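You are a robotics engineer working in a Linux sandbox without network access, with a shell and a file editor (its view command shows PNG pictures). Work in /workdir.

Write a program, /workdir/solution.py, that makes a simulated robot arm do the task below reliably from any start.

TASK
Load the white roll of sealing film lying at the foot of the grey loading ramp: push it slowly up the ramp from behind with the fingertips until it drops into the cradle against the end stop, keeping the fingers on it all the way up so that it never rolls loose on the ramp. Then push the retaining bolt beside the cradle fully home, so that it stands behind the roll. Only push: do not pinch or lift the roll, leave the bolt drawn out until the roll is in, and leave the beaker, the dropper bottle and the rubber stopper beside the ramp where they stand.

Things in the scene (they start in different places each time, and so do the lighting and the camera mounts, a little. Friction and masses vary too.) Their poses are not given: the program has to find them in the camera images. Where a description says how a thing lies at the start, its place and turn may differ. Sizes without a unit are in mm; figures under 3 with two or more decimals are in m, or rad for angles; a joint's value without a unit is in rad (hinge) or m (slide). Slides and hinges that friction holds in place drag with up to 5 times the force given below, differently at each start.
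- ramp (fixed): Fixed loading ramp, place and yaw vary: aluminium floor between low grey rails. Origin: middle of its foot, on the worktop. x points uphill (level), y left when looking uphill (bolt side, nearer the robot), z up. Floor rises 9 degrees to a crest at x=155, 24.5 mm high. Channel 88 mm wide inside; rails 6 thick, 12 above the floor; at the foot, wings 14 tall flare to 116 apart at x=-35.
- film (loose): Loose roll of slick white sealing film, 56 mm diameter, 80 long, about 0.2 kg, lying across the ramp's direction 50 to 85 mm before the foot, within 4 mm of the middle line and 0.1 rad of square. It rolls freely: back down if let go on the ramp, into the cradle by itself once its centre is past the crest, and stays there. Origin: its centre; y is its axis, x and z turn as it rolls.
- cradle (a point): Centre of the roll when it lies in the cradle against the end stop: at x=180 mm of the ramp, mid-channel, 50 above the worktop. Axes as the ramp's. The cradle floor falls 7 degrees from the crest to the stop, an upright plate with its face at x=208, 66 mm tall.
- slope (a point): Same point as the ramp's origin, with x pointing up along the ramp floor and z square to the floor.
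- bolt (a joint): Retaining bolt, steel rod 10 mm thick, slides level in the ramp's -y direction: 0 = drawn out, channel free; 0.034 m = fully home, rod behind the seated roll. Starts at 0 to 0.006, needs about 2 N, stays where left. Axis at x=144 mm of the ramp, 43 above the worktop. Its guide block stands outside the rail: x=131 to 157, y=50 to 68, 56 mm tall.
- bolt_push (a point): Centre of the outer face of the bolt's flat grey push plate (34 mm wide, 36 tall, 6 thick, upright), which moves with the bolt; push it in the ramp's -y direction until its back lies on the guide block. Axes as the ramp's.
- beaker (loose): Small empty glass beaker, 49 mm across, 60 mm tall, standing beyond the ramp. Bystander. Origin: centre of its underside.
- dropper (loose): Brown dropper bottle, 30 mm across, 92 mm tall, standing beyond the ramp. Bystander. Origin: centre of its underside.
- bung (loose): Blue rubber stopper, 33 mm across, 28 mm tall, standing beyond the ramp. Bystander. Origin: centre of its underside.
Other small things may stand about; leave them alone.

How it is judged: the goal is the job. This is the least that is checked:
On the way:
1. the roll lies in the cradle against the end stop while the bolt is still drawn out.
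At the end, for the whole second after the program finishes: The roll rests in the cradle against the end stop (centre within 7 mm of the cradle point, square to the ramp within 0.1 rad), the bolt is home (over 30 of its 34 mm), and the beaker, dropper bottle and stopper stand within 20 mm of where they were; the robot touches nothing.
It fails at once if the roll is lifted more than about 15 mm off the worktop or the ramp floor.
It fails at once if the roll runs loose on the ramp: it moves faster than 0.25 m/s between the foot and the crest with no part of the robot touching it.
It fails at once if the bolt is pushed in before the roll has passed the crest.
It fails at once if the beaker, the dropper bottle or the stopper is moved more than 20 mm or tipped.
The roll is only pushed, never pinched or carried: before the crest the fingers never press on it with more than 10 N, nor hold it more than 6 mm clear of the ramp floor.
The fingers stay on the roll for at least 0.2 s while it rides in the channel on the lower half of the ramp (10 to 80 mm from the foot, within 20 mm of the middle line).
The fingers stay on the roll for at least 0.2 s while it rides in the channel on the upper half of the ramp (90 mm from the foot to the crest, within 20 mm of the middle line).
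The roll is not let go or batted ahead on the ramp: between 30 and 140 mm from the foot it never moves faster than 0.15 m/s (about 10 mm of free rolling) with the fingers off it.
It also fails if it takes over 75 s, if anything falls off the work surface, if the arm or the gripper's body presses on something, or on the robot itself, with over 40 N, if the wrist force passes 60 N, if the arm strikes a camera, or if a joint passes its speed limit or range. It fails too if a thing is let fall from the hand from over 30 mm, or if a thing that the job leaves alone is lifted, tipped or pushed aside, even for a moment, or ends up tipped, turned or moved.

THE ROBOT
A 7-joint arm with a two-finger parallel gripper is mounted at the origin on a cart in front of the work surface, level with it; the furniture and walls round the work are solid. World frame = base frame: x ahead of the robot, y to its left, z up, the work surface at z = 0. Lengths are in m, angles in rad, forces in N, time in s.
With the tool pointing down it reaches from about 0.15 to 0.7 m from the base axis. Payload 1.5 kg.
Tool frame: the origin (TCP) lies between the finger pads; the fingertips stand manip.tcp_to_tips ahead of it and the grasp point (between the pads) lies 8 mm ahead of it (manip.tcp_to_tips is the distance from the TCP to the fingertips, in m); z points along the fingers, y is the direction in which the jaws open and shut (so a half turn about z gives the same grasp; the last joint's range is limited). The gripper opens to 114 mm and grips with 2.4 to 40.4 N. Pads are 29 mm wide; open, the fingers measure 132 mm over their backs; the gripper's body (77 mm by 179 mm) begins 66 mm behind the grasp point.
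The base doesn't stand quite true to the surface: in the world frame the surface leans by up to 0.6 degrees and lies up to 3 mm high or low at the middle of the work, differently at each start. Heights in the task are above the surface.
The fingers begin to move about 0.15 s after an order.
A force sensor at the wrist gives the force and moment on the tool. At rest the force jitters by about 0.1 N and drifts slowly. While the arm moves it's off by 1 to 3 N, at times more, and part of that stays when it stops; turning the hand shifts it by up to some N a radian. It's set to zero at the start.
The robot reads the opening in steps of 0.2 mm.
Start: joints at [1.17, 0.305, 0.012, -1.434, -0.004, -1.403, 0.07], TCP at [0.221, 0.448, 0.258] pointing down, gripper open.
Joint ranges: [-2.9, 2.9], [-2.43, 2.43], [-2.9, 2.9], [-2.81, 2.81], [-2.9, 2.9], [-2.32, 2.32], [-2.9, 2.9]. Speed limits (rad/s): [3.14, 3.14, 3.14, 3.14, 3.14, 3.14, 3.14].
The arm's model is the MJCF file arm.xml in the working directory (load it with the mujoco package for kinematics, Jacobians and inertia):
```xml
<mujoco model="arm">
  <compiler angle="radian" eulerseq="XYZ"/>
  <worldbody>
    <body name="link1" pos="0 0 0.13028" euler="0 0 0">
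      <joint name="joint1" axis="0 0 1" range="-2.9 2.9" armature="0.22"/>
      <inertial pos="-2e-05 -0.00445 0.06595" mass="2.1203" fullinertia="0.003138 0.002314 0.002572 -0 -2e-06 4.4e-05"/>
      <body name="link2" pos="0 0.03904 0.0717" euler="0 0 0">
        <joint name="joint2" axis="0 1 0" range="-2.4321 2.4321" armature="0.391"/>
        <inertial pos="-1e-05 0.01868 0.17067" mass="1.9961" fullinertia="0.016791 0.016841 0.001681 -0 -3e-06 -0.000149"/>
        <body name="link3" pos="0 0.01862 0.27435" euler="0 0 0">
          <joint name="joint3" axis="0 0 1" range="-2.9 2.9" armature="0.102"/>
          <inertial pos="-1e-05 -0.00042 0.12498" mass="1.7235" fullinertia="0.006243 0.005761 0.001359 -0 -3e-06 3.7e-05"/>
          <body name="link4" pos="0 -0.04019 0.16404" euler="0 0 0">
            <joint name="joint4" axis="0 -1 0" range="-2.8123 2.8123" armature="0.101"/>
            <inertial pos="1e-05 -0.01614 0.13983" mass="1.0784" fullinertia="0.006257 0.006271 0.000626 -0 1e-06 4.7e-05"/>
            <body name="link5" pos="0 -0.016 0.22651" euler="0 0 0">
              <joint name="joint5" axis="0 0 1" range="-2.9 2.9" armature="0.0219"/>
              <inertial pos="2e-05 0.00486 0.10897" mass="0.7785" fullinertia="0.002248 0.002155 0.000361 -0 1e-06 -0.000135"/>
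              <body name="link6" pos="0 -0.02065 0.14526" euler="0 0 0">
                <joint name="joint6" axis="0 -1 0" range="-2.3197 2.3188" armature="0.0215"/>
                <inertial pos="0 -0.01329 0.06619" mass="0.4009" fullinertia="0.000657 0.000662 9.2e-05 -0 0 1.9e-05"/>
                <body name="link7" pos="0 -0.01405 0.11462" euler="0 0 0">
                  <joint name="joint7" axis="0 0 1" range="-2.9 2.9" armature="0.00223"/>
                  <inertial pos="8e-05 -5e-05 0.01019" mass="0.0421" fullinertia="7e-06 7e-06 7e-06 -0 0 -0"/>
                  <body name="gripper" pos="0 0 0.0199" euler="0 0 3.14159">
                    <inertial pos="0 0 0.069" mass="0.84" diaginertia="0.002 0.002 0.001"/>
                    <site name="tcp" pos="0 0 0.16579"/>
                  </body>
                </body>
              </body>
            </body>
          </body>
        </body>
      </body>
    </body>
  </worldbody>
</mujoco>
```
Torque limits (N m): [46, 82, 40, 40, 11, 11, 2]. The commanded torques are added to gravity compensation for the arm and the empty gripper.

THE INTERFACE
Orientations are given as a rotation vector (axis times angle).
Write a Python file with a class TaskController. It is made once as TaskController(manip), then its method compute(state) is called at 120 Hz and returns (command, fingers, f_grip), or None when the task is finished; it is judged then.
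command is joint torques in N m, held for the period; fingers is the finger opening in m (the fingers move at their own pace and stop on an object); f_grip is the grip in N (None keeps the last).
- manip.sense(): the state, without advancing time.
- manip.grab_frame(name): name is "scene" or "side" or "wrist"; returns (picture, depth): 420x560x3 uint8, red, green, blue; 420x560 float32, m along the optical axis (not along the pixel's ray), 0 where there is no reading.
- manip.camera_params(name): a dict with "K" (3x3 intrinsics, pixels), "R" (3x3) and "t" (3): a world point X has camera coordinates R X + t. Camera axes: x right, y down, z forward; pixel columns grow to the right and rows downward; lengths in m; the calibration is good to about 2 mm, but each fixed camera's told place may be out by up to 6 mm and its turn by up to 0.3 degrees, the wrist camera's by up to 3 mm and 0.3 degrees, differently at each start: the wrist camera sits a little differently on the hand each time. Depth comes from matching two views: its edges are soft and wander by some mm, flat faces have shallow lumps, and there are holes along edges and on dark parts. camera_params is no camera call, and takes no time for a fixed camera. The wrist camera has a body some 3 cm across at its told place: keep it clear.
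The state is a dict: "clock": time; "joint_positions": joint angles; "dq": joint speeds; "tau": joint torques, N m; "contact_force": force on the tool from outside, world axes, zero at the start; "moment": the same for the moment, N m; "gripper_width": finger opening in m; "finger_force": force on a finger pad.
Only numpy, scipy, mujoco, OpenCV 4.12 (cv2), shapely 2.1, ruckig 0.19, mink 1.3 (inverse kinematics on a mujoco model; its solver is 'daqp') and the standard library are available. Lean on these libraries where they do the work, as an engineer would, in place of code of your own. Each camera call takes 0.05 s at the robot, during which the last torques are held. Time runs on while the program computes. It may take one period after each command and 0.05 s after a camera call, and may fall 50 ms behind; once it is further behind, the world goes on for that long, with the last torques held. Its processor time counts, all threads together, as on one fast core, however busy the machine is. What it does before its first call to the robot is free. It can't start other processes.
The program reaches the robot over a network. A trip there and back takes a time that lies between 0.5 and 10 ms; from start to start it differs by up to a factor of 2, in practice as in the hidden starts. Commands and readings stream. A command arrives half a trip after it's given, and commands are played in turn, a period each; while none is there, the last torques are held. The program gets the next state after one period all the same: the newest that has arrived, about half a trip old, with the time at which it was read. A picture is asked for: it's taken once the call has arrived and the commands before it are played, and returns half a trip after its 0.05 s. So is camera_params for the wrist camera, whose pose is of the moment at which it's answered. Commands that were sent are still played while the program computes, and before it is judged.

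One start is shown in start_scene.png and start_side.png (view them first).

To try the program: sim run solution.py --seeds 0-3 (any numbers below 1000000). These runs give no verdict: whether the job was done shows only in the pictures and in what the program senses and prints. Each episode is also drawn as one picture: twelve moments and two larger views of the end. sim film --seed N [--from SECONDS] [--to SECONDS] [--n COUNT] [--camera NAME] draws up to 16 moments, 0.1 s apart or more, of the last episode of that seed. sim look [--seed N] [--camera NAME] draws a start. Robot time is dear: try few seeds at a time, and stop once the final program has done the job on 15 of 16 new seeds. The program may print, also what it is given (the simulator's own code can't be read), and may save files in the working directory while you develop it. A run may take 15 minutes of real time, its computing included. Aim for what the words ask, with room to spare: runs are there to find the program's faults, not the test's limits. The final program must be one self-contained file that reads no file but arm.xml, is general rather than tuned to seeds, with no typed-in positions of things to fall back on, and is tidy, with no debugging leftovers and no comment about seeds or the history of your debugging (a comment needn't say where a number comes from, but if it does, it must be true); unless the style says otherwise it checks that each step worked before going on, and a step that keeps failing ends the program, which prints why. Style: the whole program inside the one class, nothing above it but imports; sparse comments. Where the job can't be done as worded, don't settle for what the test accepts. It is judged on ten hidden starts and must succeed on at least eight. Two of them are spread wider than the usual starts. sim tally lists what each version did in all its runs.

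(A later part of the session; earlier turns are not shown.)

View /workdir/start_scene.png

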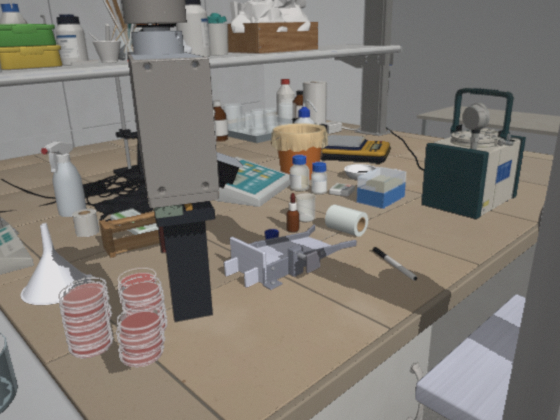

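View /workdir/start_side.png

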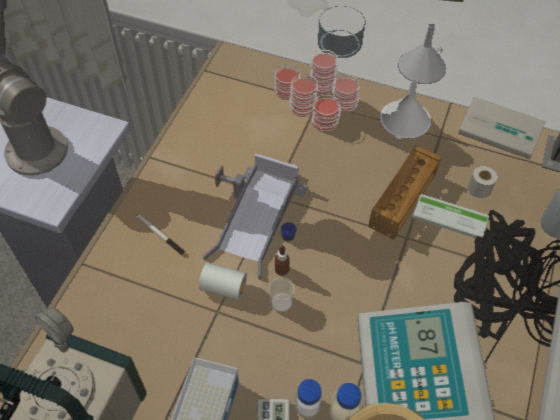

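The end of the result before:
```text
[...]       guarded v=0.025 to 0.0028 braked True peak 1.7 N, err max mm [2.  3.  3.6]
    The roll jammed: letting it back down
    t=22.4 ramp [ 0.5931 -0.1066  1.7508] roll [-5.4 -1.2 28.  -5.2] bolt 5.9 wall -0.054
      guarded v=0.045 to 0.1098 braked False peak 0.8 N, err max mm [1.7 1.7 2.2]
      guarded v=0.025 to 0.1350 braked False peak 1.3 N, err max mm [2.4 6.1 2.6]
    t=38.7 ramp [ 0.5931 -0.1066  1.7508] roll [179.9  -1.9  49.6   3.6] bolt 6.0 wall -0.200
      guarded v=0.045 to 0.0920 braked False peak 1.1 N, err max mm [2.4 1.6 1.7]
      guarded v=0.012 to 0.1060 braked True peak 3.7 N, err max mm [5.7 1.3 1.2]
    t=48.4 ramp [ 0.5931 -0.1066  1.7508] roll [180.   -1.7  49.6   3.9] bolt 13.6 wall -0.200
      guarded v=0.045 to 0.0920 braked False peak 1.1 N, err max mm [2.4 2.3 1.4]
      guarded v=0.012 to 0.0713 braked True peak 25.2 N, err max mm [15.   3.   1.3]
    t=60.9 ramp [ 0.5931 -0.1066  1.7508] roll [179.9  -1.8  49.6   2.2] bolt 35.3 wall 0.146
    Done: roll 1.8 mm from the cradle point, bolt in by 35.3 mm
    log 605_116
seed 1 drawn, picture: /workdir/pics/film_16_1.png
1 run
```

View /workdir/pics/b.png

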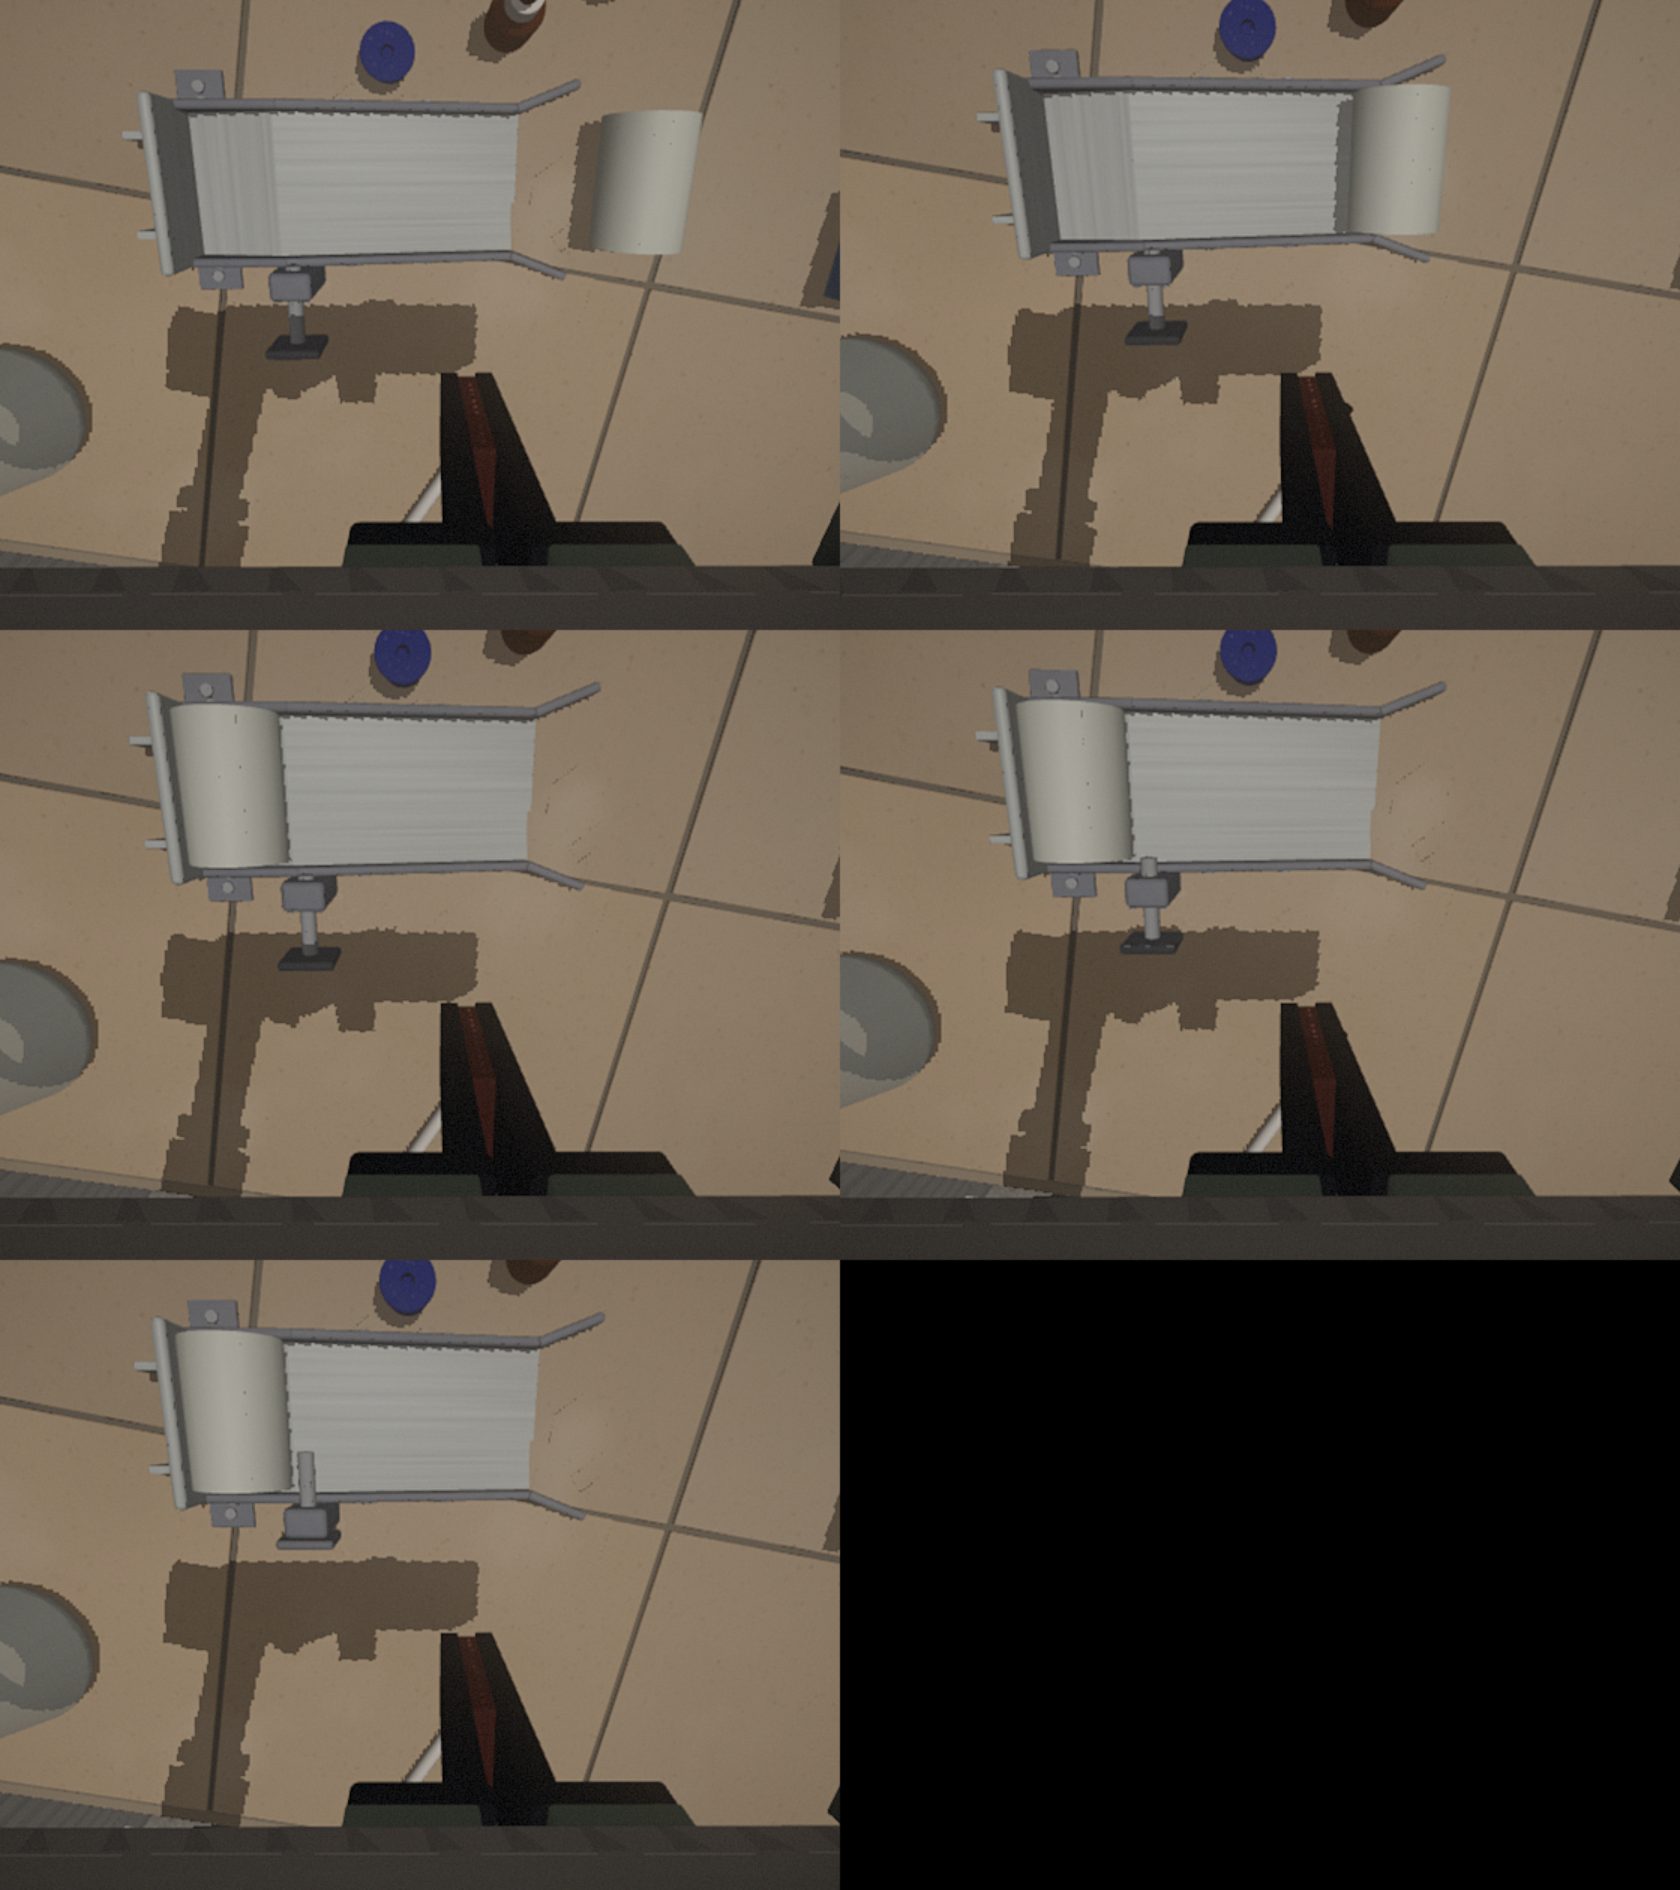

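```bash
cd /workdir; cat solution.py; awk 'length>120' solution.py; sim run solution.py --seeds 100-103
```

```text
import cv2
import mink
import mujoco
import numpy as np
import ruckig
from scipy.optimize import least_squares
from scipy.spatial.transform import Rotation


class TaskController:
    """Pushes the roll up the ramp with the back of the shut fingers, then pushes the bolt home.

    A hand pose is (x, y, z of the fingertips, roll, pitch, yaw); zero angles point straight down.
    The jaws lie along the ramp, so that the gripper's narrow side faces the bystanders.
    """

    DT = 1 / 120
    TORQUE_MAX = np.array([46, 82, 40, 40, 11, 11, 2.0])
    KP = np.array([200, 450, 100, 150, 25, 25, 2.5])
    KD = np.array([10, 18, 4.5, 5.5, 0.9, 0.9, 0.08])
    COULOMB = np.array([0.85, 1.3, 0.6, 0.5, 0.22, 0.2, 0.06])
    VISCOUS = np.array([2, 3, 1.5, 1.5, 0.4, 0.4, 0.07])
    BACKLASH = 0.006

    CREST, CREST_Z, STOP = 0.155, 0.0245, 0.208
    CRADLE = np.array([0.180, 0.0, 0.050])
    RADIUS = 0.028
    BOLT_X, BOLT_TRAVEL, PLATE_Y = 0.144, 0.034, 0.108
    FINGER_HALF_THICK, FINGER_HALF_WIDE = 0.010, 0.0145
    TIP_CLEARANCE, HOVER = 0.016, 0.125

    class Failure(Exception):
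        pass

    def __init__(self, manip):
        cv2.setNumThreads(1)
        self.model = mujoco.MjModel.from_xml_path("arm.xml")
        self.data = mujoco.MjData(self.model)
        self.ik = mink.Configuration(self.model)
        self.hand_task = mink.FrameTask("tcp", "site", 1.0, 1.0)
        self.elbow_task = mink.PostureTask(self.model, [0, 0, 0.1, 0, 0, 0, 0])
        self.limits = [mink.ConfigurationLimit(self.model)]
        self.manip = manip
        self.tips = manip.tcp_to_tips
        self.located = False
        self.job = self.run()

    def compute(self, state):
        self.state = state
        try:
            next(self.job)
        except StopIteration:
            return None
        except self.Failure as why:
            print(f"Stopped: {why}")
            return None
        self.force += 0.15 * (state["contact_force"] - self.force)
        return self.torque(), 0.0, 20.0

    # The job

    def run(self):
        self.start_servo()
        yield from self.hold(0.3)
        yield from self.find_ramp()
        yield from self.look()
        for _ in range(2):
            yield from self.push_roll()
            yield from self.look()
            if self.seated():
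                break
        else:
            raise self.Failure("the roll is not in the cradle after two pushes")
        for force in (15, 20, 25):
            yield from self.push_bolt(force)
            yield from self.look()
            if not self.seated():
                raise self.Failure("the roll has left the cradle")
            if self.bolt > self.BOLT_TRAVEL - 0.001:
                miss = np.linalg.norm(self.roll[:3] - self.CRADLE)
                print(f"Done: roll {miss * 1000:.1f} mm from the cradle point, bolt in by {self.bolt * 1000:.1f} mm")
                return
        raise self.Failure(f"the bolt stops at {self.bolt * 1000:.0f} mm")

    def seated(self):
        return np.linalg.norm(self.roll[:3] - self.CRADLE) < 0.007 and abs(self.roll[3]) < 0.1

    def push_roll(self):
        if self.bolt > 0.012:
            raise self.Failure("the bolt is not drawn out")
        roll_x, roll_y, _, skew = self.roll
        obstacle = self.obstacle_behind_roll()
        touch = roll_x - self.RADIUS - self.FINGER_HALF_THICK
        start = max(touch - 0.010, obstacle + self.FINGER_HALF_THICK + 0.006)
        if start > touch + 0.008:
            raise self.Failure("there is no room for the fingers behind the roll")
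        end = self.CREST + 0.018 - self.RADIUS - self.FINGER_HALF_THICK
        # Pushing nearer the end that will meet a wing keeps the roll from slewing there.
        aside = np.clip(4 * (roll_y - skew * roll_x), -0.018, 0.018)

        def path(x):
            # Leaning back, once the gripper's body has room, keeps finger friction from locking the roll.
            return self.at(x, np.interp(x, [-0.07, -0.035], [aside, 0]),
                           self.floor(x + self.FINGER_HALF_THICK) + self.TIP_CLEARANCE,
                           back=np.interp(x - obstacle, [0.06, 0.16], [0, 0.2]))

        yield from self.lower(path(start))
        reached, jammed = yield from self.travel(path, start, end, 0.025, lambda: self.load() > 6)
        if jammed:
            print("The roll jammed: letting it back down")
            reached, _ = yield from self.travel(path, reached, min(reached, start + 0.01), 0.025)
        yield from self.hold(0.6)
        yield from self.move(path(max(reached - 0.01, start)), 0.04)
        yield from self.move(self.above(self.goal), 0.12)

    def push_bolt(self, force):
        touch = self.PLATE_Y + self.FINGER_HALF_WIDE
        start = touch - self.bolt + 0.012
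        inward = np.r_[self.turn(self.ramp[2]) @ [0, -1], 0]

        def path(y):
            return self.at(self.BOLT_X, y, 0.032)

        def stopped():
            return (self.force_zero - self.force) @ inward > force or self.load() > force + 10

        yield from self.lower(path(start))
        # The arm is soft: a force along the bolt is built up for as long as the fingertips lag.
        for _ in self.travel(path, start, touch - self.BOLT_TRAVEL - 0.025, 0.012, stopped):
            lag = (self.goal[:3] - self.fingertips) @ inward
            self.shove = np.clip(self.shove @ inward + 1200 * self.DT * lag, 0, force) * inward
            yield
        for _ in self.move(path(start), 0.05):
            self.shove *= 0.96
            yield
        self.shove = np.zeros(3)
        yield from self.move(self.above(self.goal), 0.12)

    def lower(self, pose):
        yield from self.move(self.above(pose))
        yield from self.tare()
        if (yield from self.move(pose, 0.045, lambda: self.load() > 6)):
            yield from self.move(self.above(pose))
            raise self.Failure("the hand met something on its way down")
        yield from self.tare()

    # Seeing

    def find_ramp(self):
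        for _ in range(3):
            points = self.cloud("side")
            points = points[(np.hypot(*points[:, :2].T) < 0.95) & (points[:, 2] > -0.03)]
            self.plane = self.fit_worktop(points)
            score, self.ramp = self.search_ramp(points)
            yield from self.hold(0.1)
            if score > 0.65:
                break
        else:
            raise self.Failure("the side camera does not show the ramp")
        over = self.at(0.06, 0.08, 0)
        over[2] = self.goal[2]
        yield from self.move(over, 0.35)

    def look(self):
        """Measures the worktop, ramp, roll and bolt with the wrist camera."""
        for height in (0.19, 0.22, 0.17):
            yield from self.move(self.at(0.06, 0.08, height))
            yield from self.hold(0.4)
            points = self.cloud("wrist")
            self.plane = self.fit_worktop(points)
            yield from self.hold(0.05)
            self.located = self.located or self.fit_ramp(points)
            if not self.located:
                continue
            yield from self.hold(0.05)
            self.points = self.on_ramp(points, self.ramp)
            self.roll, self.bolt = self.fit_roll(self.points), self.fit_bolt(self.points)
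            yield from self.hold(0.05)
            if self.roll is not None and self.bolt is not None:
                return
        raise self.Failure("the wrist camera does not show the ramp, the roll and the bolt")

    def cloud(self, name):
        camera = self.manip.camera_params(name)
        _, depth = self.manip.grab_frame(name)
        jump = cv2.morphologyEx(depth, cv2.MORPH_GRADIENT, np.ones((3, 3), np.uint8))
        v, u = np.nonzero((depth > 0) & (jump < 0.008 + 0.008 * depth))
        rays = np.c_[u, v, np.ones(len(u))] @ np.linalg.inv(camera["K"]).T
        return (rays * depth[v, u, None] - camera["t"]) @ camera["R"]

    def fit_worktop(self, points):
        p = points[::7]
        p = p[abs(p[:, 2]) < 0.025]
        if len(p) < 500:
            raise self.Failure("the worktop is not in view")
        terms = np.c_[p[:, :2], np.ones(len(p))]
        plane = np.array([0, 0, np.median(p[:, 2])])
        for band in (0.01, 0.006, 0.004, 0.003):
            near = abs(p[:, 2] - terms @ plane) < band
            plane = np.linalg.lstsq(terms[near], p[near, 2], rcond=None)[0]
        return plane

    def search_ramp(self, points):
        """Best (score, (x, y, yaw)) of the ramp's height profile, with the bolt toward the robot."""
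        cell, n, middle = 0.005, 400, 0.1
        index = np.floor(points[:, :2] / cell + n / 2).astype(int) @ [n, 1]
        count = np.bincount(index, minlength=n * n)
        height = np.bincount(index, self.on_ramp(points, (0, 0, 0))[:, 2], n * n) / np.where(count, count, np.nan)
        height = height.astype(np.float32)
        grid = np.meshgrid(np.arange(-0.02, 0.21, 0.02), [-0.07, -0.03, -0.01, 0.01, 0.03, 0.07])
        x = np.r_[grid[0].ravel(), np.full(5, self.STOP + 0.003)]
        y = np.r_[grid[1].ravel(), np.linspace(-0.04, 0.04, 5)]
        expected = np.where(x > self.STOP, 0.055, self.floor(x) * (abs(y) < 0.05)).astype(np.float32)
        tolerance = np.where(x > self.STOP, 0.02, 0.005).astype(np.float32)
        spots = np.flatnonzero(abs(height - self.floor(middle)) < 0.004)
        if not len(spots):
            return 0, None
        found = []
        for yaw in np.radians(np.arange(0, 181, 4)):
            offsets = np.c_[x - middle, y] @ self.turn(yaw).T
            cells = spots[:, None] + np.round(offsets / cell).astype(int) @ [n, 1]
            miss = (height.take(cells, mode="clip") - expected) / tolerance
            score = np.nan_to_num(1 / (1 + miss**2), nan=0.3).mean(axis=1)
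            spot = (np.array(divmod(spots[score.argmax()], n)) + 0.5 - n / 2) * cell
            found.append((score.max(), (*(spot - self.turn(yaw) @ [middle, 0]), yaw)))
        return max(found)

    def fit_ramp(self, points):
        ramp = self.ramp
        for scale, margin in ((0.006, 0.03), (0.003, 0.015), (0.001, 0.005)):
            x, y, z = self.on_ramp(points, ramp).T
            p = points[(x > 0) & (x < self.STOP + margin) & (abs(y) < 0.05 + margin) & (z > 0.004) & (z < 0.07)]
            if len(p) < 2000:
                return False
            p = p[:: len(p) // 2000]
            fit = least_squares(lambda pose: self.ramp_distance(self.on_ramp(p, pose)), ramp,
                                loss="cauchy", f_scale=scale, x_scale=[1, 1, 10], ftol=1e-4, max_nfev=20)
            ramp = fit.x
        if np.mean(abs(fit.fun) < 0.002) < 0.85:
            return False
        self.ramp = ramp
        return True

    def ramp_distance(self, p):
        """Signed distance to the floor, rails, end stop and guide block."""
        x, y, z = p.T
        over, side = z - self.floor(x), abs(y)
        rails = np.maximum(abs(side - 0.047) - 0.003, over - 0.012)
        channel = np.minimum(np.maximum(over, side - 0.05), rails)
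        stop = np.max([self.STOP - x, side - 0.05, z - 0.066], axis=0)
        block = np.max([abs(x - self.BOLT_X) - 0.013, abs(y - 0.059) - 0.009, z - 0.056], axis=0)
        return np.min([channel, stop, block], axis=0)

    def fit_roll(self, p):
        """The roll's (x, y, z, skew) in the ramp's frame, or None."""
        x, y, z = p.T
        over = z - self.floor(x)
        p = p[(x > -0.13) & (x < self.STOP - 0.004) & (abs(y) < 0.049) & (over > 0.036) & (over < 0.062)]
        if len(p) < 500:
            return None
        p = p[:: len(p) // 1500 + 1]
        guess = np.median(p[:, 0])

        def miss(roll):
            along = (p[:, 0] - roll[0]) * np.cos(roll[2]) + p[:, 1] * np.sin(roll[2])
            return np.hypot(along, p[:, 2] - roll[1]) - self.RADIUS

        fit = least_squares(miss, [guess, self.floor(guess) + self.RADIUS, 0], loss="cauchy",
                            f_scale=0.0015, x_scale=[1, 1, 30], ftol=1e-4, max_nfev=30)
        on = abs(fit.fun) < 0.002
        if on.mean() < 0.6:
            return None
        return np.array([fit.x[0], np.percentile(p[on, 1], [2, 98]).mean(), fit.x[1], fit.x[2]])

    def fit_bolt(self, p):
        """The bolt's travel, from the top edge of its push plate, or None."""
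        x, y, z = p.T
        top = y[(abs(x - self.BOLT_X) < 0.015) & (y > 0.06) & (y < 0.12) & (z > 0.059) & (z < 0.065)]
        return self.PLATE_Y - 0.003 - np.median(top) if len(top) > 15 else None

    def obstacle_behind_roll(self):
        """The ramp x of the nearest thing behind the roll, or of the edge of the view."""
        x, y, z = self.points.T
        standing = (abs(y) < 0.04) & (z > self.floor(x) + 0.01) & (z < 0.1)
        behind = np.sort(x[standing & (x < self.roll[0] - self.RADIUS - 0.004)])
        return behind[-30] if len(behind) >= 30 else -0.2

    # The ramp's frame

    @staticmethod
    def turn(yaw):
        return np.array([[np.cos(yaw), -np.sin(yaw)], [np.sin(yaw), np.cos(yaw)]])

    def floor(self, x):
        return np.interp(x, [0, self.CREST, self.STOP], [0, self.CREST_Z, 0.018])

    def on_ramp(self, points, ramp):
        height = points[:, 2] - points[:, :2] @ self.plane[:2] - self.plane[2]
        return np.c_[(points[:, :2] - ramp[:2]) @ self.turn(ramp[2]), height]

    def at(self, x, y, z, back=0.0):
        """The hand pose with the fingertips at this point of the ramp's frame, leaning at long reach."""
        xy = self.ramp[:2] + self.turn(self.ramp[2]) @ [x, y]
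        lean = np.clip(3 * (np.linalg.norm(xy) - 0.68), 0, 0.3)
        return np.r_[xy, z + self.plane @ [*xy, 1], back, -lean, self.ramp[2] - np.pi / 2]

    def above(self, pose):
        return np.r_[pose[:2], self.HOVER, pose[3:]]

    # Moving

    def start_servo(self):
        q = self.state["joint_positions"]
        self.ik.update(q)
        self.elbow_task.set_target(q)
        self.motor, self.last_q = q.copy(), q.copy()
        self.dq_ref, self.trim = np.zeros(7), np.zeros(7)
        self.force, self.force_zero, self.shove = np.zeros(3), np.zeros(3), np.zeros(3)
        tcp = self.ik.get_transform_frame_to_world("tcp", "site")
        axes = tcp.rotation().as_matrix()
        angles = Rotation.from_matrix(axes * [1, -1, -1]).as_euler("xyz")
        self.goal = np.r_[tcp.translation() + self.tips * axes[:, 2], angles]

    def follow(self, goal):
        self.goal = goal
        axes = Rotation.from_euler("xyz", goal[3:]).as_matrix() * [1, -1, -1]
        tcp = goal[:3] - self.tips * axes[:, 2]
        self.hand_task.set_target(mink.SE3.from_rotation_and_translation(mink.SO3.from_matrix(axes), tcp))
        dq = mink.solve_ik(self.ik, [self.hand_task, self.elbow_task], self.DT, "daqp", 1e-8, limits=self.limits)
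        if abs(dq).max() > 2.2:
            raise self.Failure("the hand's path is out of reach")
        self.ik.integrate_inplace(dq, self.DT)
        self.dq_ref, self.ddq_ref = dq, (dq - self.dq_ref) / self.DT

    def torque(self):
        q, dq = self.state["joint_positions"], self.state["dq"]
        self.data.qpos[:] = q
        mujoco.mj_forward(self.model, self.data)
        hand = self.data.site("tcp")
        self.fingertips = hand.xpos + self.tips * hand.xmat[2::3]
        jacobian, inertial = np.zeros((3, 7)), np.zeros(7)
        mujoco.mj_jac(self.model, self.data, jacobian, None, self.fingertips, self.model.body("gripper").id)
        mujoco.mj_mulM(self.model, self.data, inertial, self.ddq_ref)
        # The spring acts on the motor side of the gears' play; on the link side it would hunt.
        self.motor += self.DT * (dq + 1.5 * (q - self.motor))
        self.motor = np.clip(self.motor, q - self.BACKLASH, q + self.BACKLASH)
        error = self.ik.q - self.motor
        link_speed, self.last_q = (q - self.last_q) / self.DT, q
        self.trim += 1.5 * self.DT * self.KP * (error - np.clip(error, -0.0005, 0.0005))
        self.trim = np.clip(self.trim, -0.4 * self.TORQUE_MAX, 0.4 * self.TORQUE_MAX)
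        damping = self.KD * (self.dq_ref - dq + 0.25 * np.clip(self.dq_ref - link_speed, -0.2, 0.2))
        friction = (self.COULOMB + 0.13 * abs(self.data.qfrc_bias)) * np.tanh(self.dq_ref / 0.001)
        forward = inertial + friction + self.VISCOUS * self.dq_ref + self.shove @ jacobian
        tau = self.KP * error + self.trim + damping + forward
        return np.clip(tau, -self.TORQUE_MAX, self.TORQUE_MAX)

    def hold(self, seconds):
        for _ in range(round(seconds / self.DT)):
            self.follow(self.goal)
            yield

    def tare(self):
        yield from self.hold(0.3)
        self.force_zero = self.force.copy()

    def load(self):
        return np.linalg.norm(self.force - self.force_zero)

    def travel(self, path, start, end, speed, guard=None):
        """Follows path(s), braking once guard() is true; returns (s reached, braked)."""
        timing, wanted, step = ruckig.Ruckig(1, self.DT), ruckig.InputParameter(1), ruckig.OutputParameter(1)
        wanted.current_position, wanted.target_position = [start], [end]
        wanted.max_velocity, wanted.max_acceleration, wanted.max_jerk = [speed], [0.2 + 2 * speed], [2 + 8 * speed]
        braked, result = False, ruckig.Result.Working
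        while result == ruckig.Result.Working:
            if guard and guard():
                braked, wanted.control_interface = True, ruckig.ControlInterface.Velocity
            result = timing.update(wanted, step)
            step.pass_to_input(wanted)
            self.follow(path(step.new_position[0]))
            yield
        return step.new_position[0], braked

    def move(self, pose, speed=0.2, guard=None):
        """Moves in a straight line; returns whether the guard cut the move short."""
        origin, change = self.goal, pose - self.goal
        length = max(np.linalg.norm(change[:3]), 0.3 * np.linalg.norm(change[3:]), 1e-6)
        _, braked = yield from self.travel(lambda s: origin + change * s / length, 0, length, speed, guard)
        return braked
seed 100: ran (36.28 s, 0.06 s of it while the program computed)
  peaks (forces smoothed over 0.04 s; joint_speed as a share of its limit): {'wrist_N': 19.35, 'joint_speed': 0.26}
  printed:
    Done: roll 3.9 mm from the cradle point, bolt in by 35.3 mm
seed 101: ran (38.03 s, 0.12 s of it while the program computed)
  peaks (forces smoothed over 0.04 s; joint_speed as a share of its limit): {'wrist_N': 19.17, 'joint_speed': 0.27}
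  printed:
    Done: roll 2.5 mm from the cradle point, bolt in by 34.7 mm
seed 102: ran (37.03 s, 0.06 s of it while the program computed)
  peaks (forces smoothed over 0.04 s; joint_speed as a share of its limit): {'wrist_N': 20.15, 'joint_speed': 0.27}
  printed:
    Done: roll 0.7 mm from the cradle point, bolt in by 34.9 mm
seed 103: ran (37.98 s, 0.07 s of it while the program computed)
  peaks (forces smoothed over 0.04 s; joint_speed as a share of its limit): {'wrist_N': 19.02, 'joint_speed': 0.32}
  printed:
    Done: roll 2.5 mm from the cradle point, bolt in by 35.5 mm
seed 100 drawn, picture: /workdir/pics/film_20_100.png
seed 101 drawn, picture: /workdir/pics/film_20_101.png
seed 102 drawn, picture: /workdir/pics/film_20_102.png
seed 103 drawn, picture: /workdir/pics/film_20_103.png
4 run
```

```bash
cd /workdir; sim film --seed 103 --from 8.5 --to 21 --n 16 --camera wrist; cat > dev/t8.py <<'E'
import sys,pickle,glob,numpy as np
sys.path.insert(0,'.')
from solution import TaskController as T
class M:
    tcp_to_tips=.019
    def camera_params(s,n):return s.shot[3]
    def grab_frame(s,n):return s.shot[1:3]
m=M();c=T(m)
for f in glob.glob('data/run_*'):
    L,shots,r=pickle.load(open(f,'rb'));o=[]
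    for sh in shots[1:]:
        m.shot=sh;p=c.cloud('wrist');c.plane=c.fit_worktop(p);x,y,z=c.on_ramp(p,r).T
        k=(abs(x-.144)<.015)&(y>.06)&(y<.12)&(z>.059)&(z<.065);o.append((int(k.sum()),int(sh[1].mean())))
    m.shot=shots[1];p=c.cloud('wrist');c.plane=c.fit_worktop(p);q=c.on_ramp(p,r);x,y,z=q.T
    print(f,o,np.mean(abs(c.ramp_distance(q[(x>0)&(x<.213)&(abs(y)<.055)&(z>.004)&(z<.07)]))<.002).round(3))
E
python dev/t8.py
```

```text
picture: /workdir/pics/part_1_103.png
data/run_605_116.pkl [(105, 105), (114, 105), (140, 104), (130, 104), (136, 104)] 0.969
data/run_637_162.pkl [(114, 94), (89, 94), (115, 95)] 0.975
data/run_569_202.pkl [(117, 100), (132, 99), (133, 99)] 0.971
data/run_499_-13.pkl [(120, 107), (116, 106), (138, 106)] 0.975
data/run_566_72.pkl [(129, 110), (139, 109), (112, 109)] 0.973
```

View /workdir/pics/part_1_103.png

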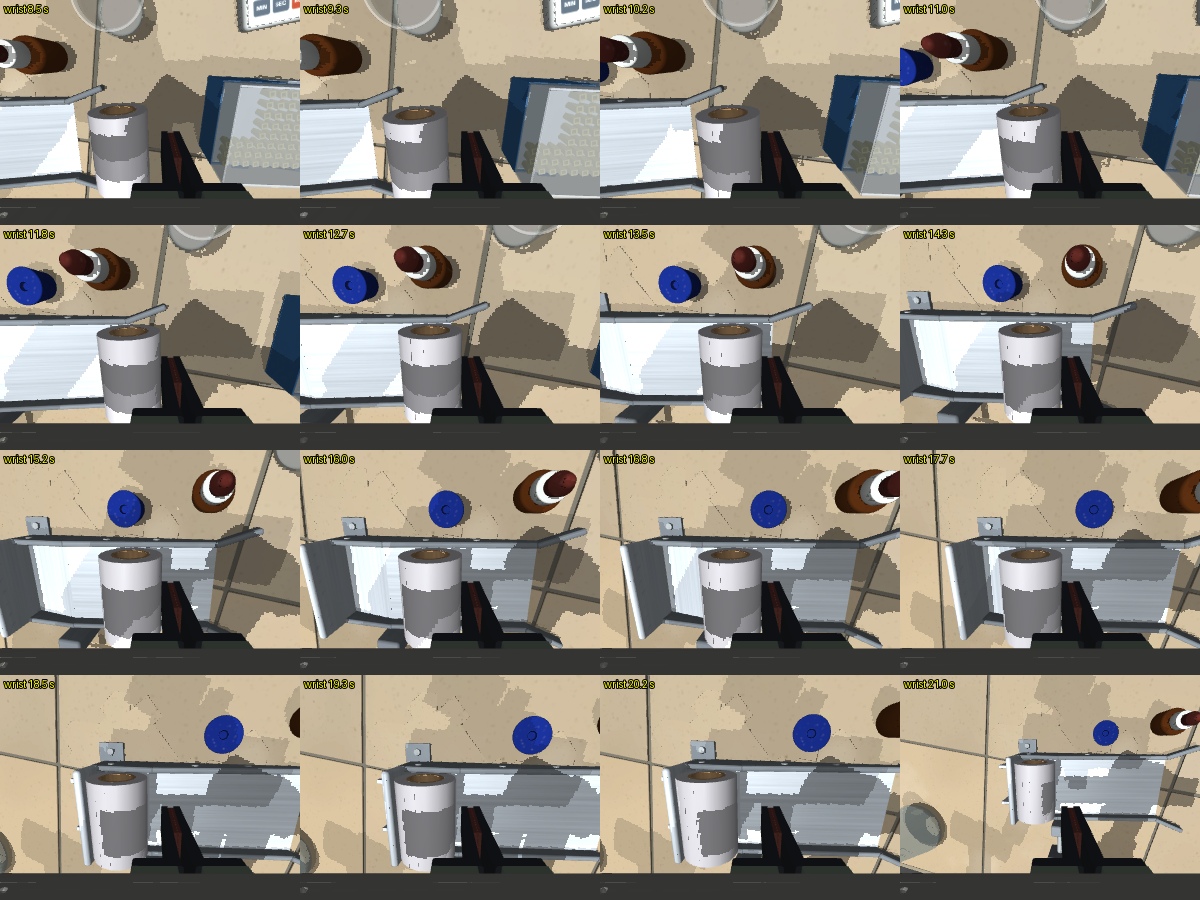

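```bash
cd /workdir; sim run solution.py --seeds 104-109 | grep -v drawn
```

```text
seed 104: ran (37.38 s, 0.14 s of it while the program computed)
  peaks (forces smoothed over 0.04 s; joint_speed as a share of its limit): {'wrist_N': 19.7, 'joint_speed': 0.27}
  printed:
    Done: roll 0.6 mm from the cradle point, bolt in by 34.9 mm
seed 105: ran (37.33 s, 0.07 s of it while the program computed)
  peaks (forces smoothed over 0.04 s; joint_speed as a share of its limit): {'wrist_N': 20.0, 'joint_speed': 0.28}
  printed:
    Done: roll 2.6 mm from the cradle point, bolt in by 35.3 mm
seed 106: ran (37.63 s, 0.16 s of it while the program computed)
  peaks (forces smoothed over 0.04 s; joint_speed as a share of its limit): {'wrist_N': 17.77, 'joint_speed': 0.26}
  printed:
    Done: roll 3.9 mm from the cradle point, bolt in by 34.8 mm
seed 107: ran (38.23 s, 0.19 s of it while the program computed)
  peaks (forces smoothed over 0.04 s; joint_speed as a share of its limit): {'wrist_N': 19.42, 'joint_speed': 0.28}
  printed:
    Done: roll 3.8 mm from the cradle point, bolt in by 35.0 mm
seed 108: ran (38.28 s, 0.05 s of it while the program computed)
  peaks (forces smoothed over 0.04 s; joint_speed as a share of its limit): {'wrist_N': 18.54, 'joint_speed': 0.24}
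  printed:
    Done: roll 1.4 mm from the cradle point, bolt in by 34.9 mm
seed 109: ran (37.38 s, 0.06 s of it while the program computed)
  peaks (forces smoothed over 0.04 s; joint_speed as a share of its limit): {'wrist_N': 19.61, 'joint_speed': 0.26}
  printed:
    Done: roll 2.1 mm from the cradle point, bolt in by 34.8 mm
6 run
```

```bash
cd /workdir; sim run solution.py --seeds 110-115 | grep -v drawn; sim tally; python - <<'E'
import cv2,glob,numpy as np
t=[]
for s in range(100,116):
    im=cv2.imread(glob.glob(f'/workdir/pics/film_*_{s}.png')[0]);t.append(cv2.resize(im[675:,600:],(480,360)))
cv2.imwrite('/workdir/pics/a.png',np.vstack([np.hstack(t[i:i+4]) for i in range(0,16,4)]))
t=[]
for s in range(100,116):
    im=cv2.imread(glob.glob(f'/workdir/pics/film_*_{s}.png')[0]);t.append(np.hstack([im[50:200,50:280],im[500:650,950:1180]]))
cv2.imwrite('/workdir/pics/b.png',cv2.resize(np.vstack([np.hstack(t[i:i+2]) for i in range(0,16,2)]),None,fx=1.6,fy=1.6))
E
```

View /workdir/pics/a.png

View /workdir/pics/b.png

```text
seed 110: ran (37.63 s, 0.15 s of it while the program computed)
  peaks (forces smoothed over 0.04 s; joint_speed as a share of its limit): {'wrist_N': 18.56, 'joint_speed': 0.25}
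  printed:
    Done: roll 4.1 mm from the cradle point, bolt in by 34.8 mm
seed 111: ran (36.42 s, 0.17 s of it while the program computed)
  peaks (forces smoothed over 0.04 s; joint_speed as a share of its limit): {'wrist_N': 19.17, 'joint_speed': 0.27}
  printed:
    Done: roll 3.9 mm from the cradle point, bolt in by 35.3 mm
seed 112: ran (38.93 s, 0.2 s of it while the program computed)
  peaks (forces smoothed over 0.04 s; joint_speed as a share of its limit): {'wrist_N': 18.79, 'joint_speed': 0.26}
  printed:
    Done: roll 4.1 mm from the cradle point, bolt in by 35.1 mm
seed 113: ran (37.09 s, 0.07 s of it while the program computed)
  peaks (forces smoothed over 0.04 s; joint_speed as a share of its limit): {'wrist_N': 19.94, 'joint_speed': 0.28}
  printed:
    Done: roll 0.3 mm from the cradle point, bolt in by 34.9 mm
seed 114: ran (38.13 s)
  peaks (forces smoothed over 0.04 s; joint_speed as a share of its limit): {'wrist_N': 19.35, 'joint_speed': 0.27}
  printed:
    Done: roll 1.2 mm from the cradle point, bolt in by 34.4 mm
seed 115: ran (38.23 s)
  peaks (forces smoothed over 0.04 s; joint_speed as a share of its limit): {'wrist_N': 20.14, 'joint_speed': 0.27}
  printed:
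    Done: roll 3.9 mm from the cradle point, bolt in by 35.2 mm
6 run
version 1, dev/cap.py: 4 runs, on seeds 0-3; peak wrist force 2 N, highest fall 0 mm, largest shift of a thing to be left alone 1 mm
version 2, dev/base.py: 3 runs, on seeds 2-3,16; peak wrist force 33 N, highest fall 0 mm, largest shift of a thing to be left alone 1 mm
version 3, dev/idn.py: 1 runs, on seeds 2; peak wrist force 3 N, highest fall 0 mm, largest shift of a thing to be left alone 1 mm
version 4, dev/base.py: 1 runs, on seeds 16; peak wrist force 2 N, highest fall 0 mm, largest shift of a thing to be left alone 0 mm
version 5, dev/logged.py: 1 runs, on seeds 16; peak wrist force 16 N, highest fall 0 mm, largest shift of a thing to be left alone 0 mm
version 6, dev/logged.py: 3 runs, on seeds 2-3,12; peak wrist force 20 N, highest fall 0 mm, largest shift of a thing to be left alone 1 mm
version 7, dev/logged.py: 2 runs, on seeds 2-3; peak wrist force 20 N, highest fall 0 mm, largest shift of a thing to be left alone 1 mm
version 8, dev/faults.py: 1 runs, on seeds 1; peak wrist force 26 N, highest fall 0 mm, largest shift of a thing to be left alone 0 mm
version 9, solution.py as it stands: 16 runs, on seeds 100-115; peak wrist force 20 N, highest fall 0 mm, largest shift of a thing to be left alone 1 mm
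```

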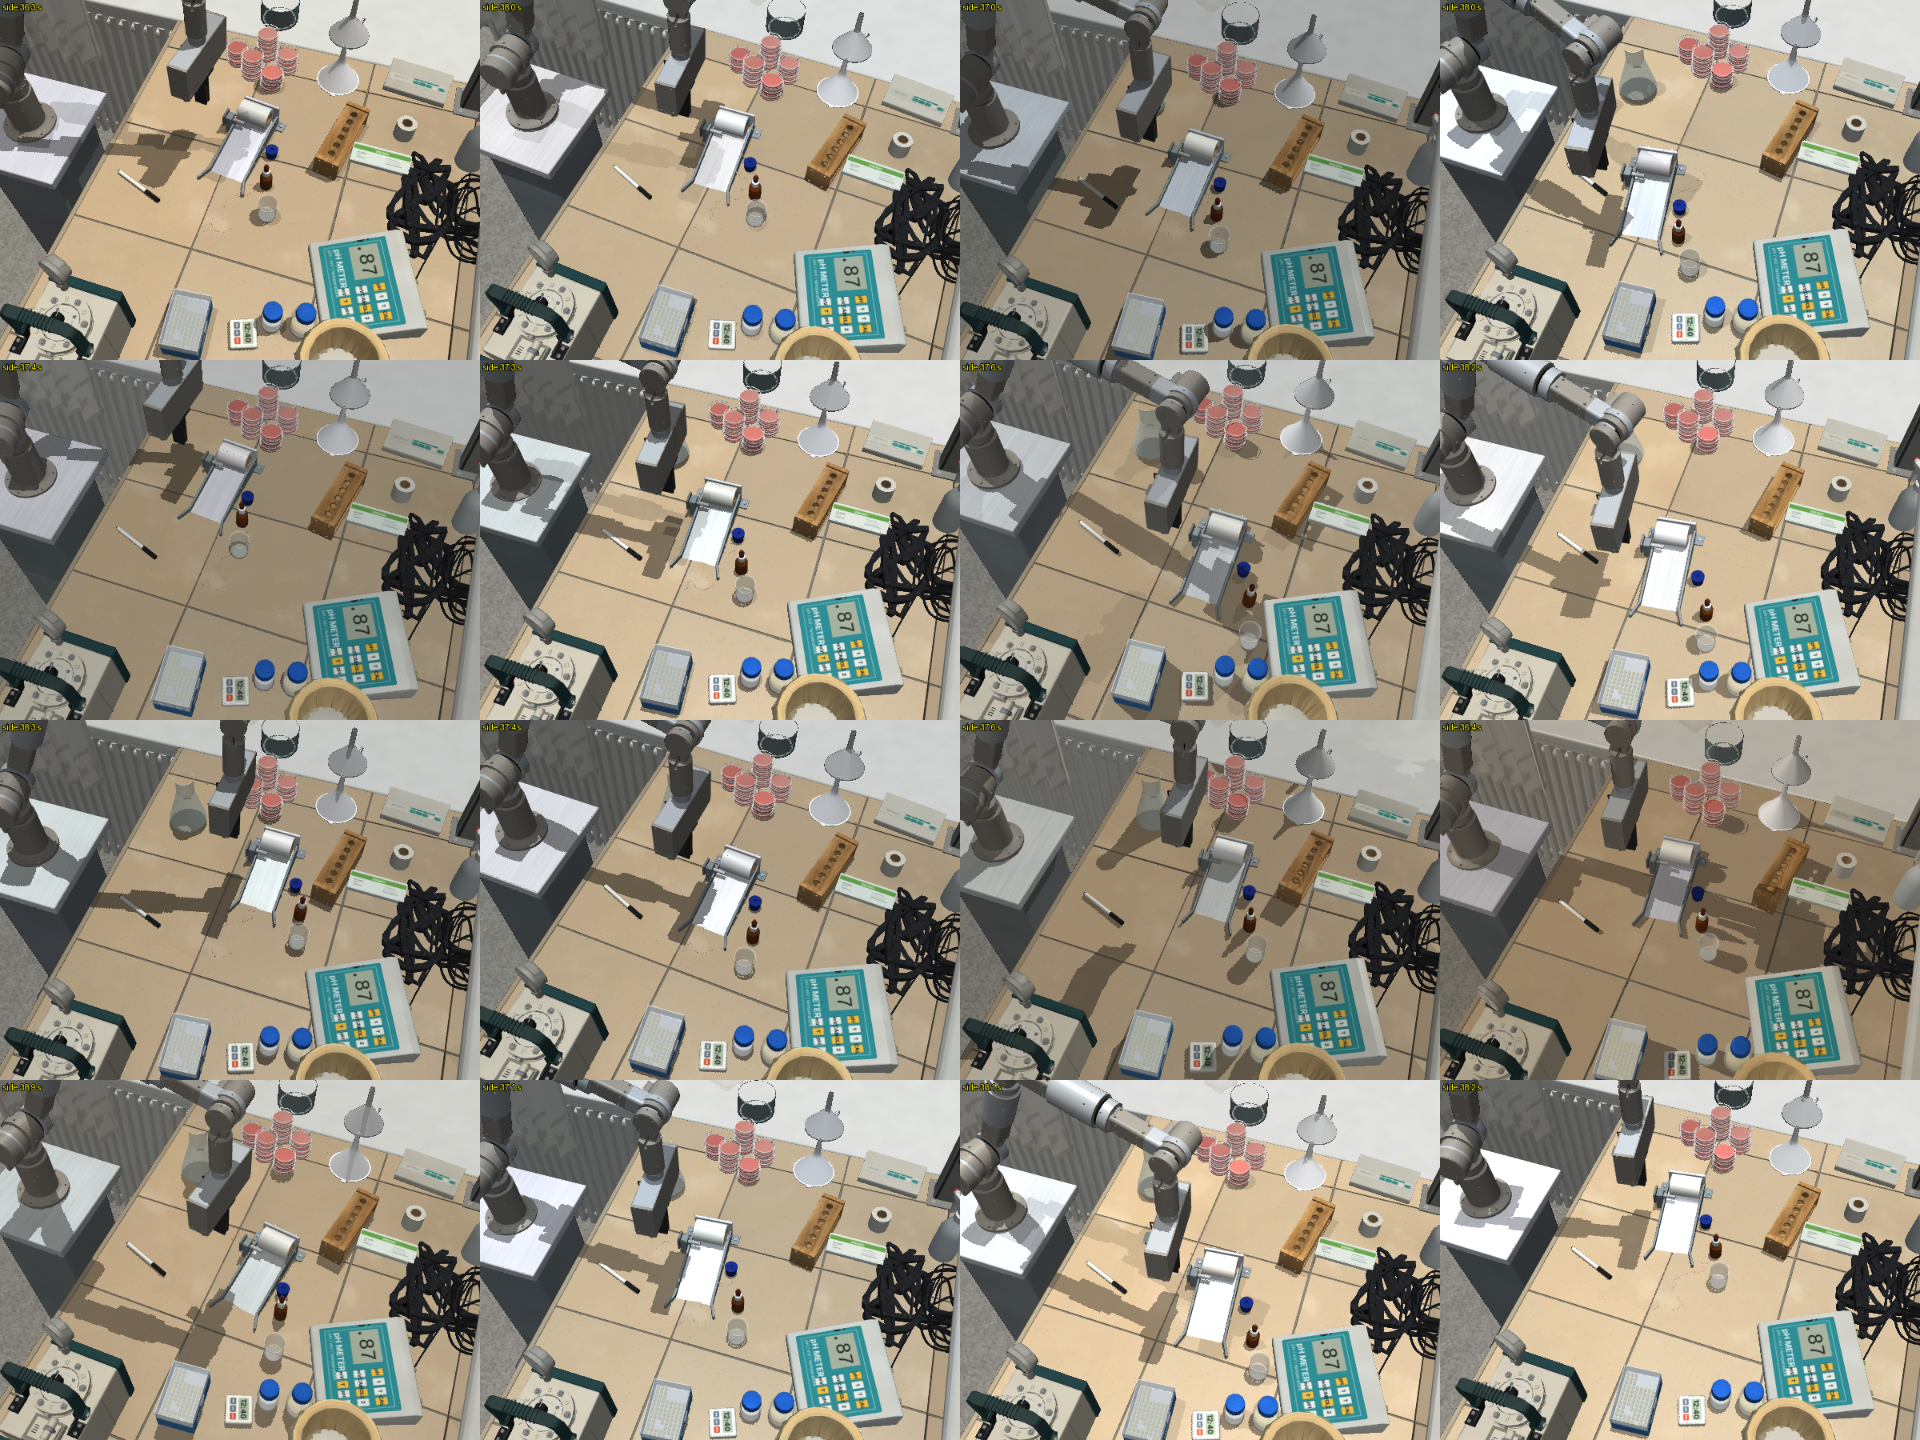

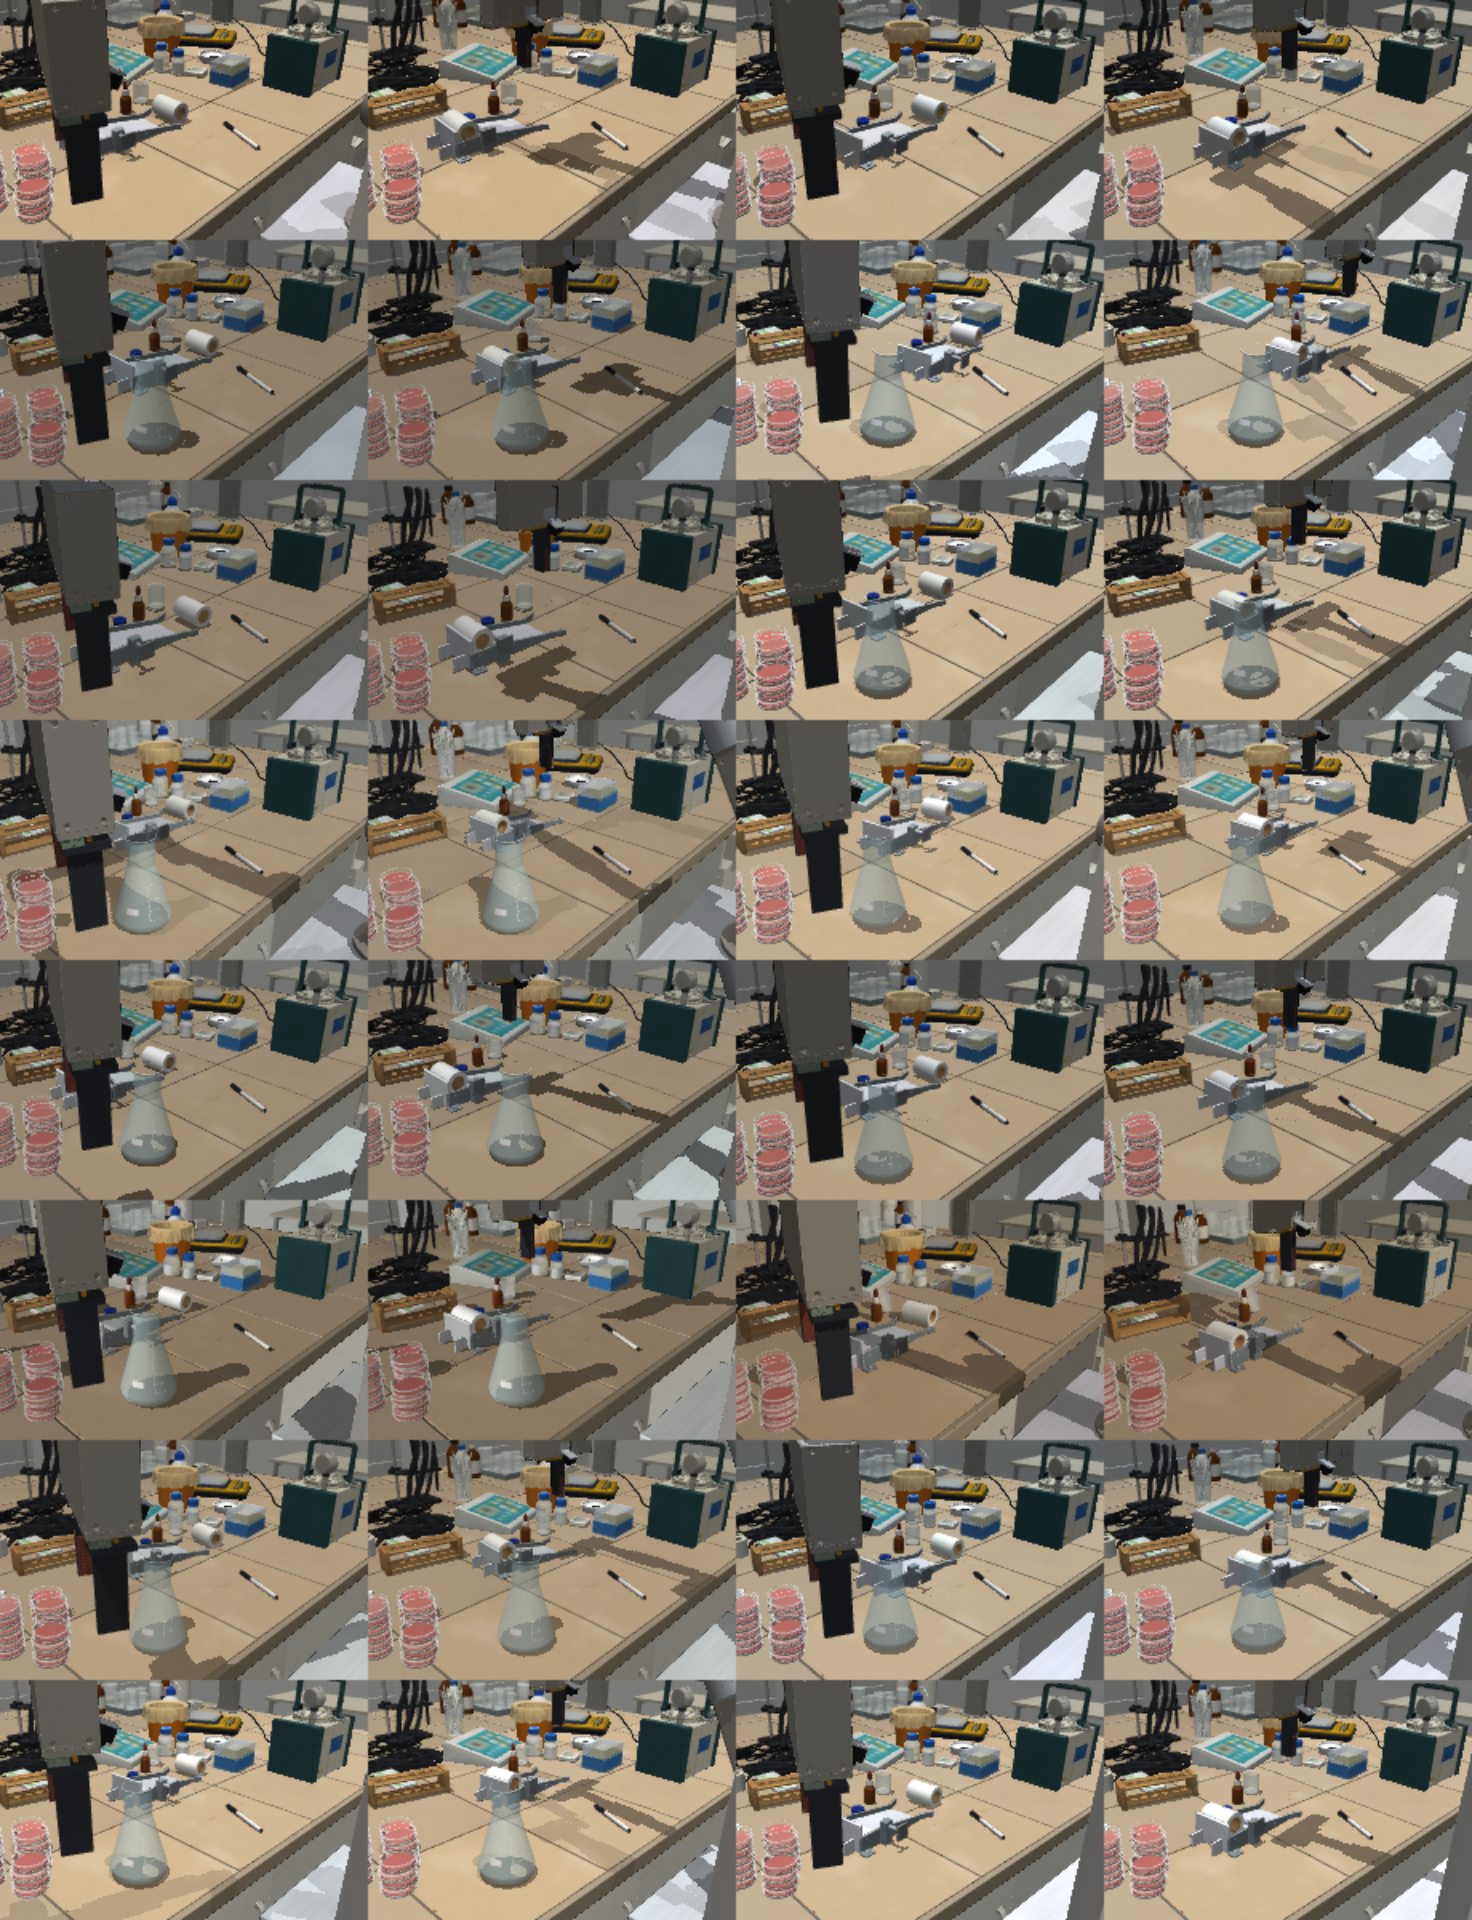

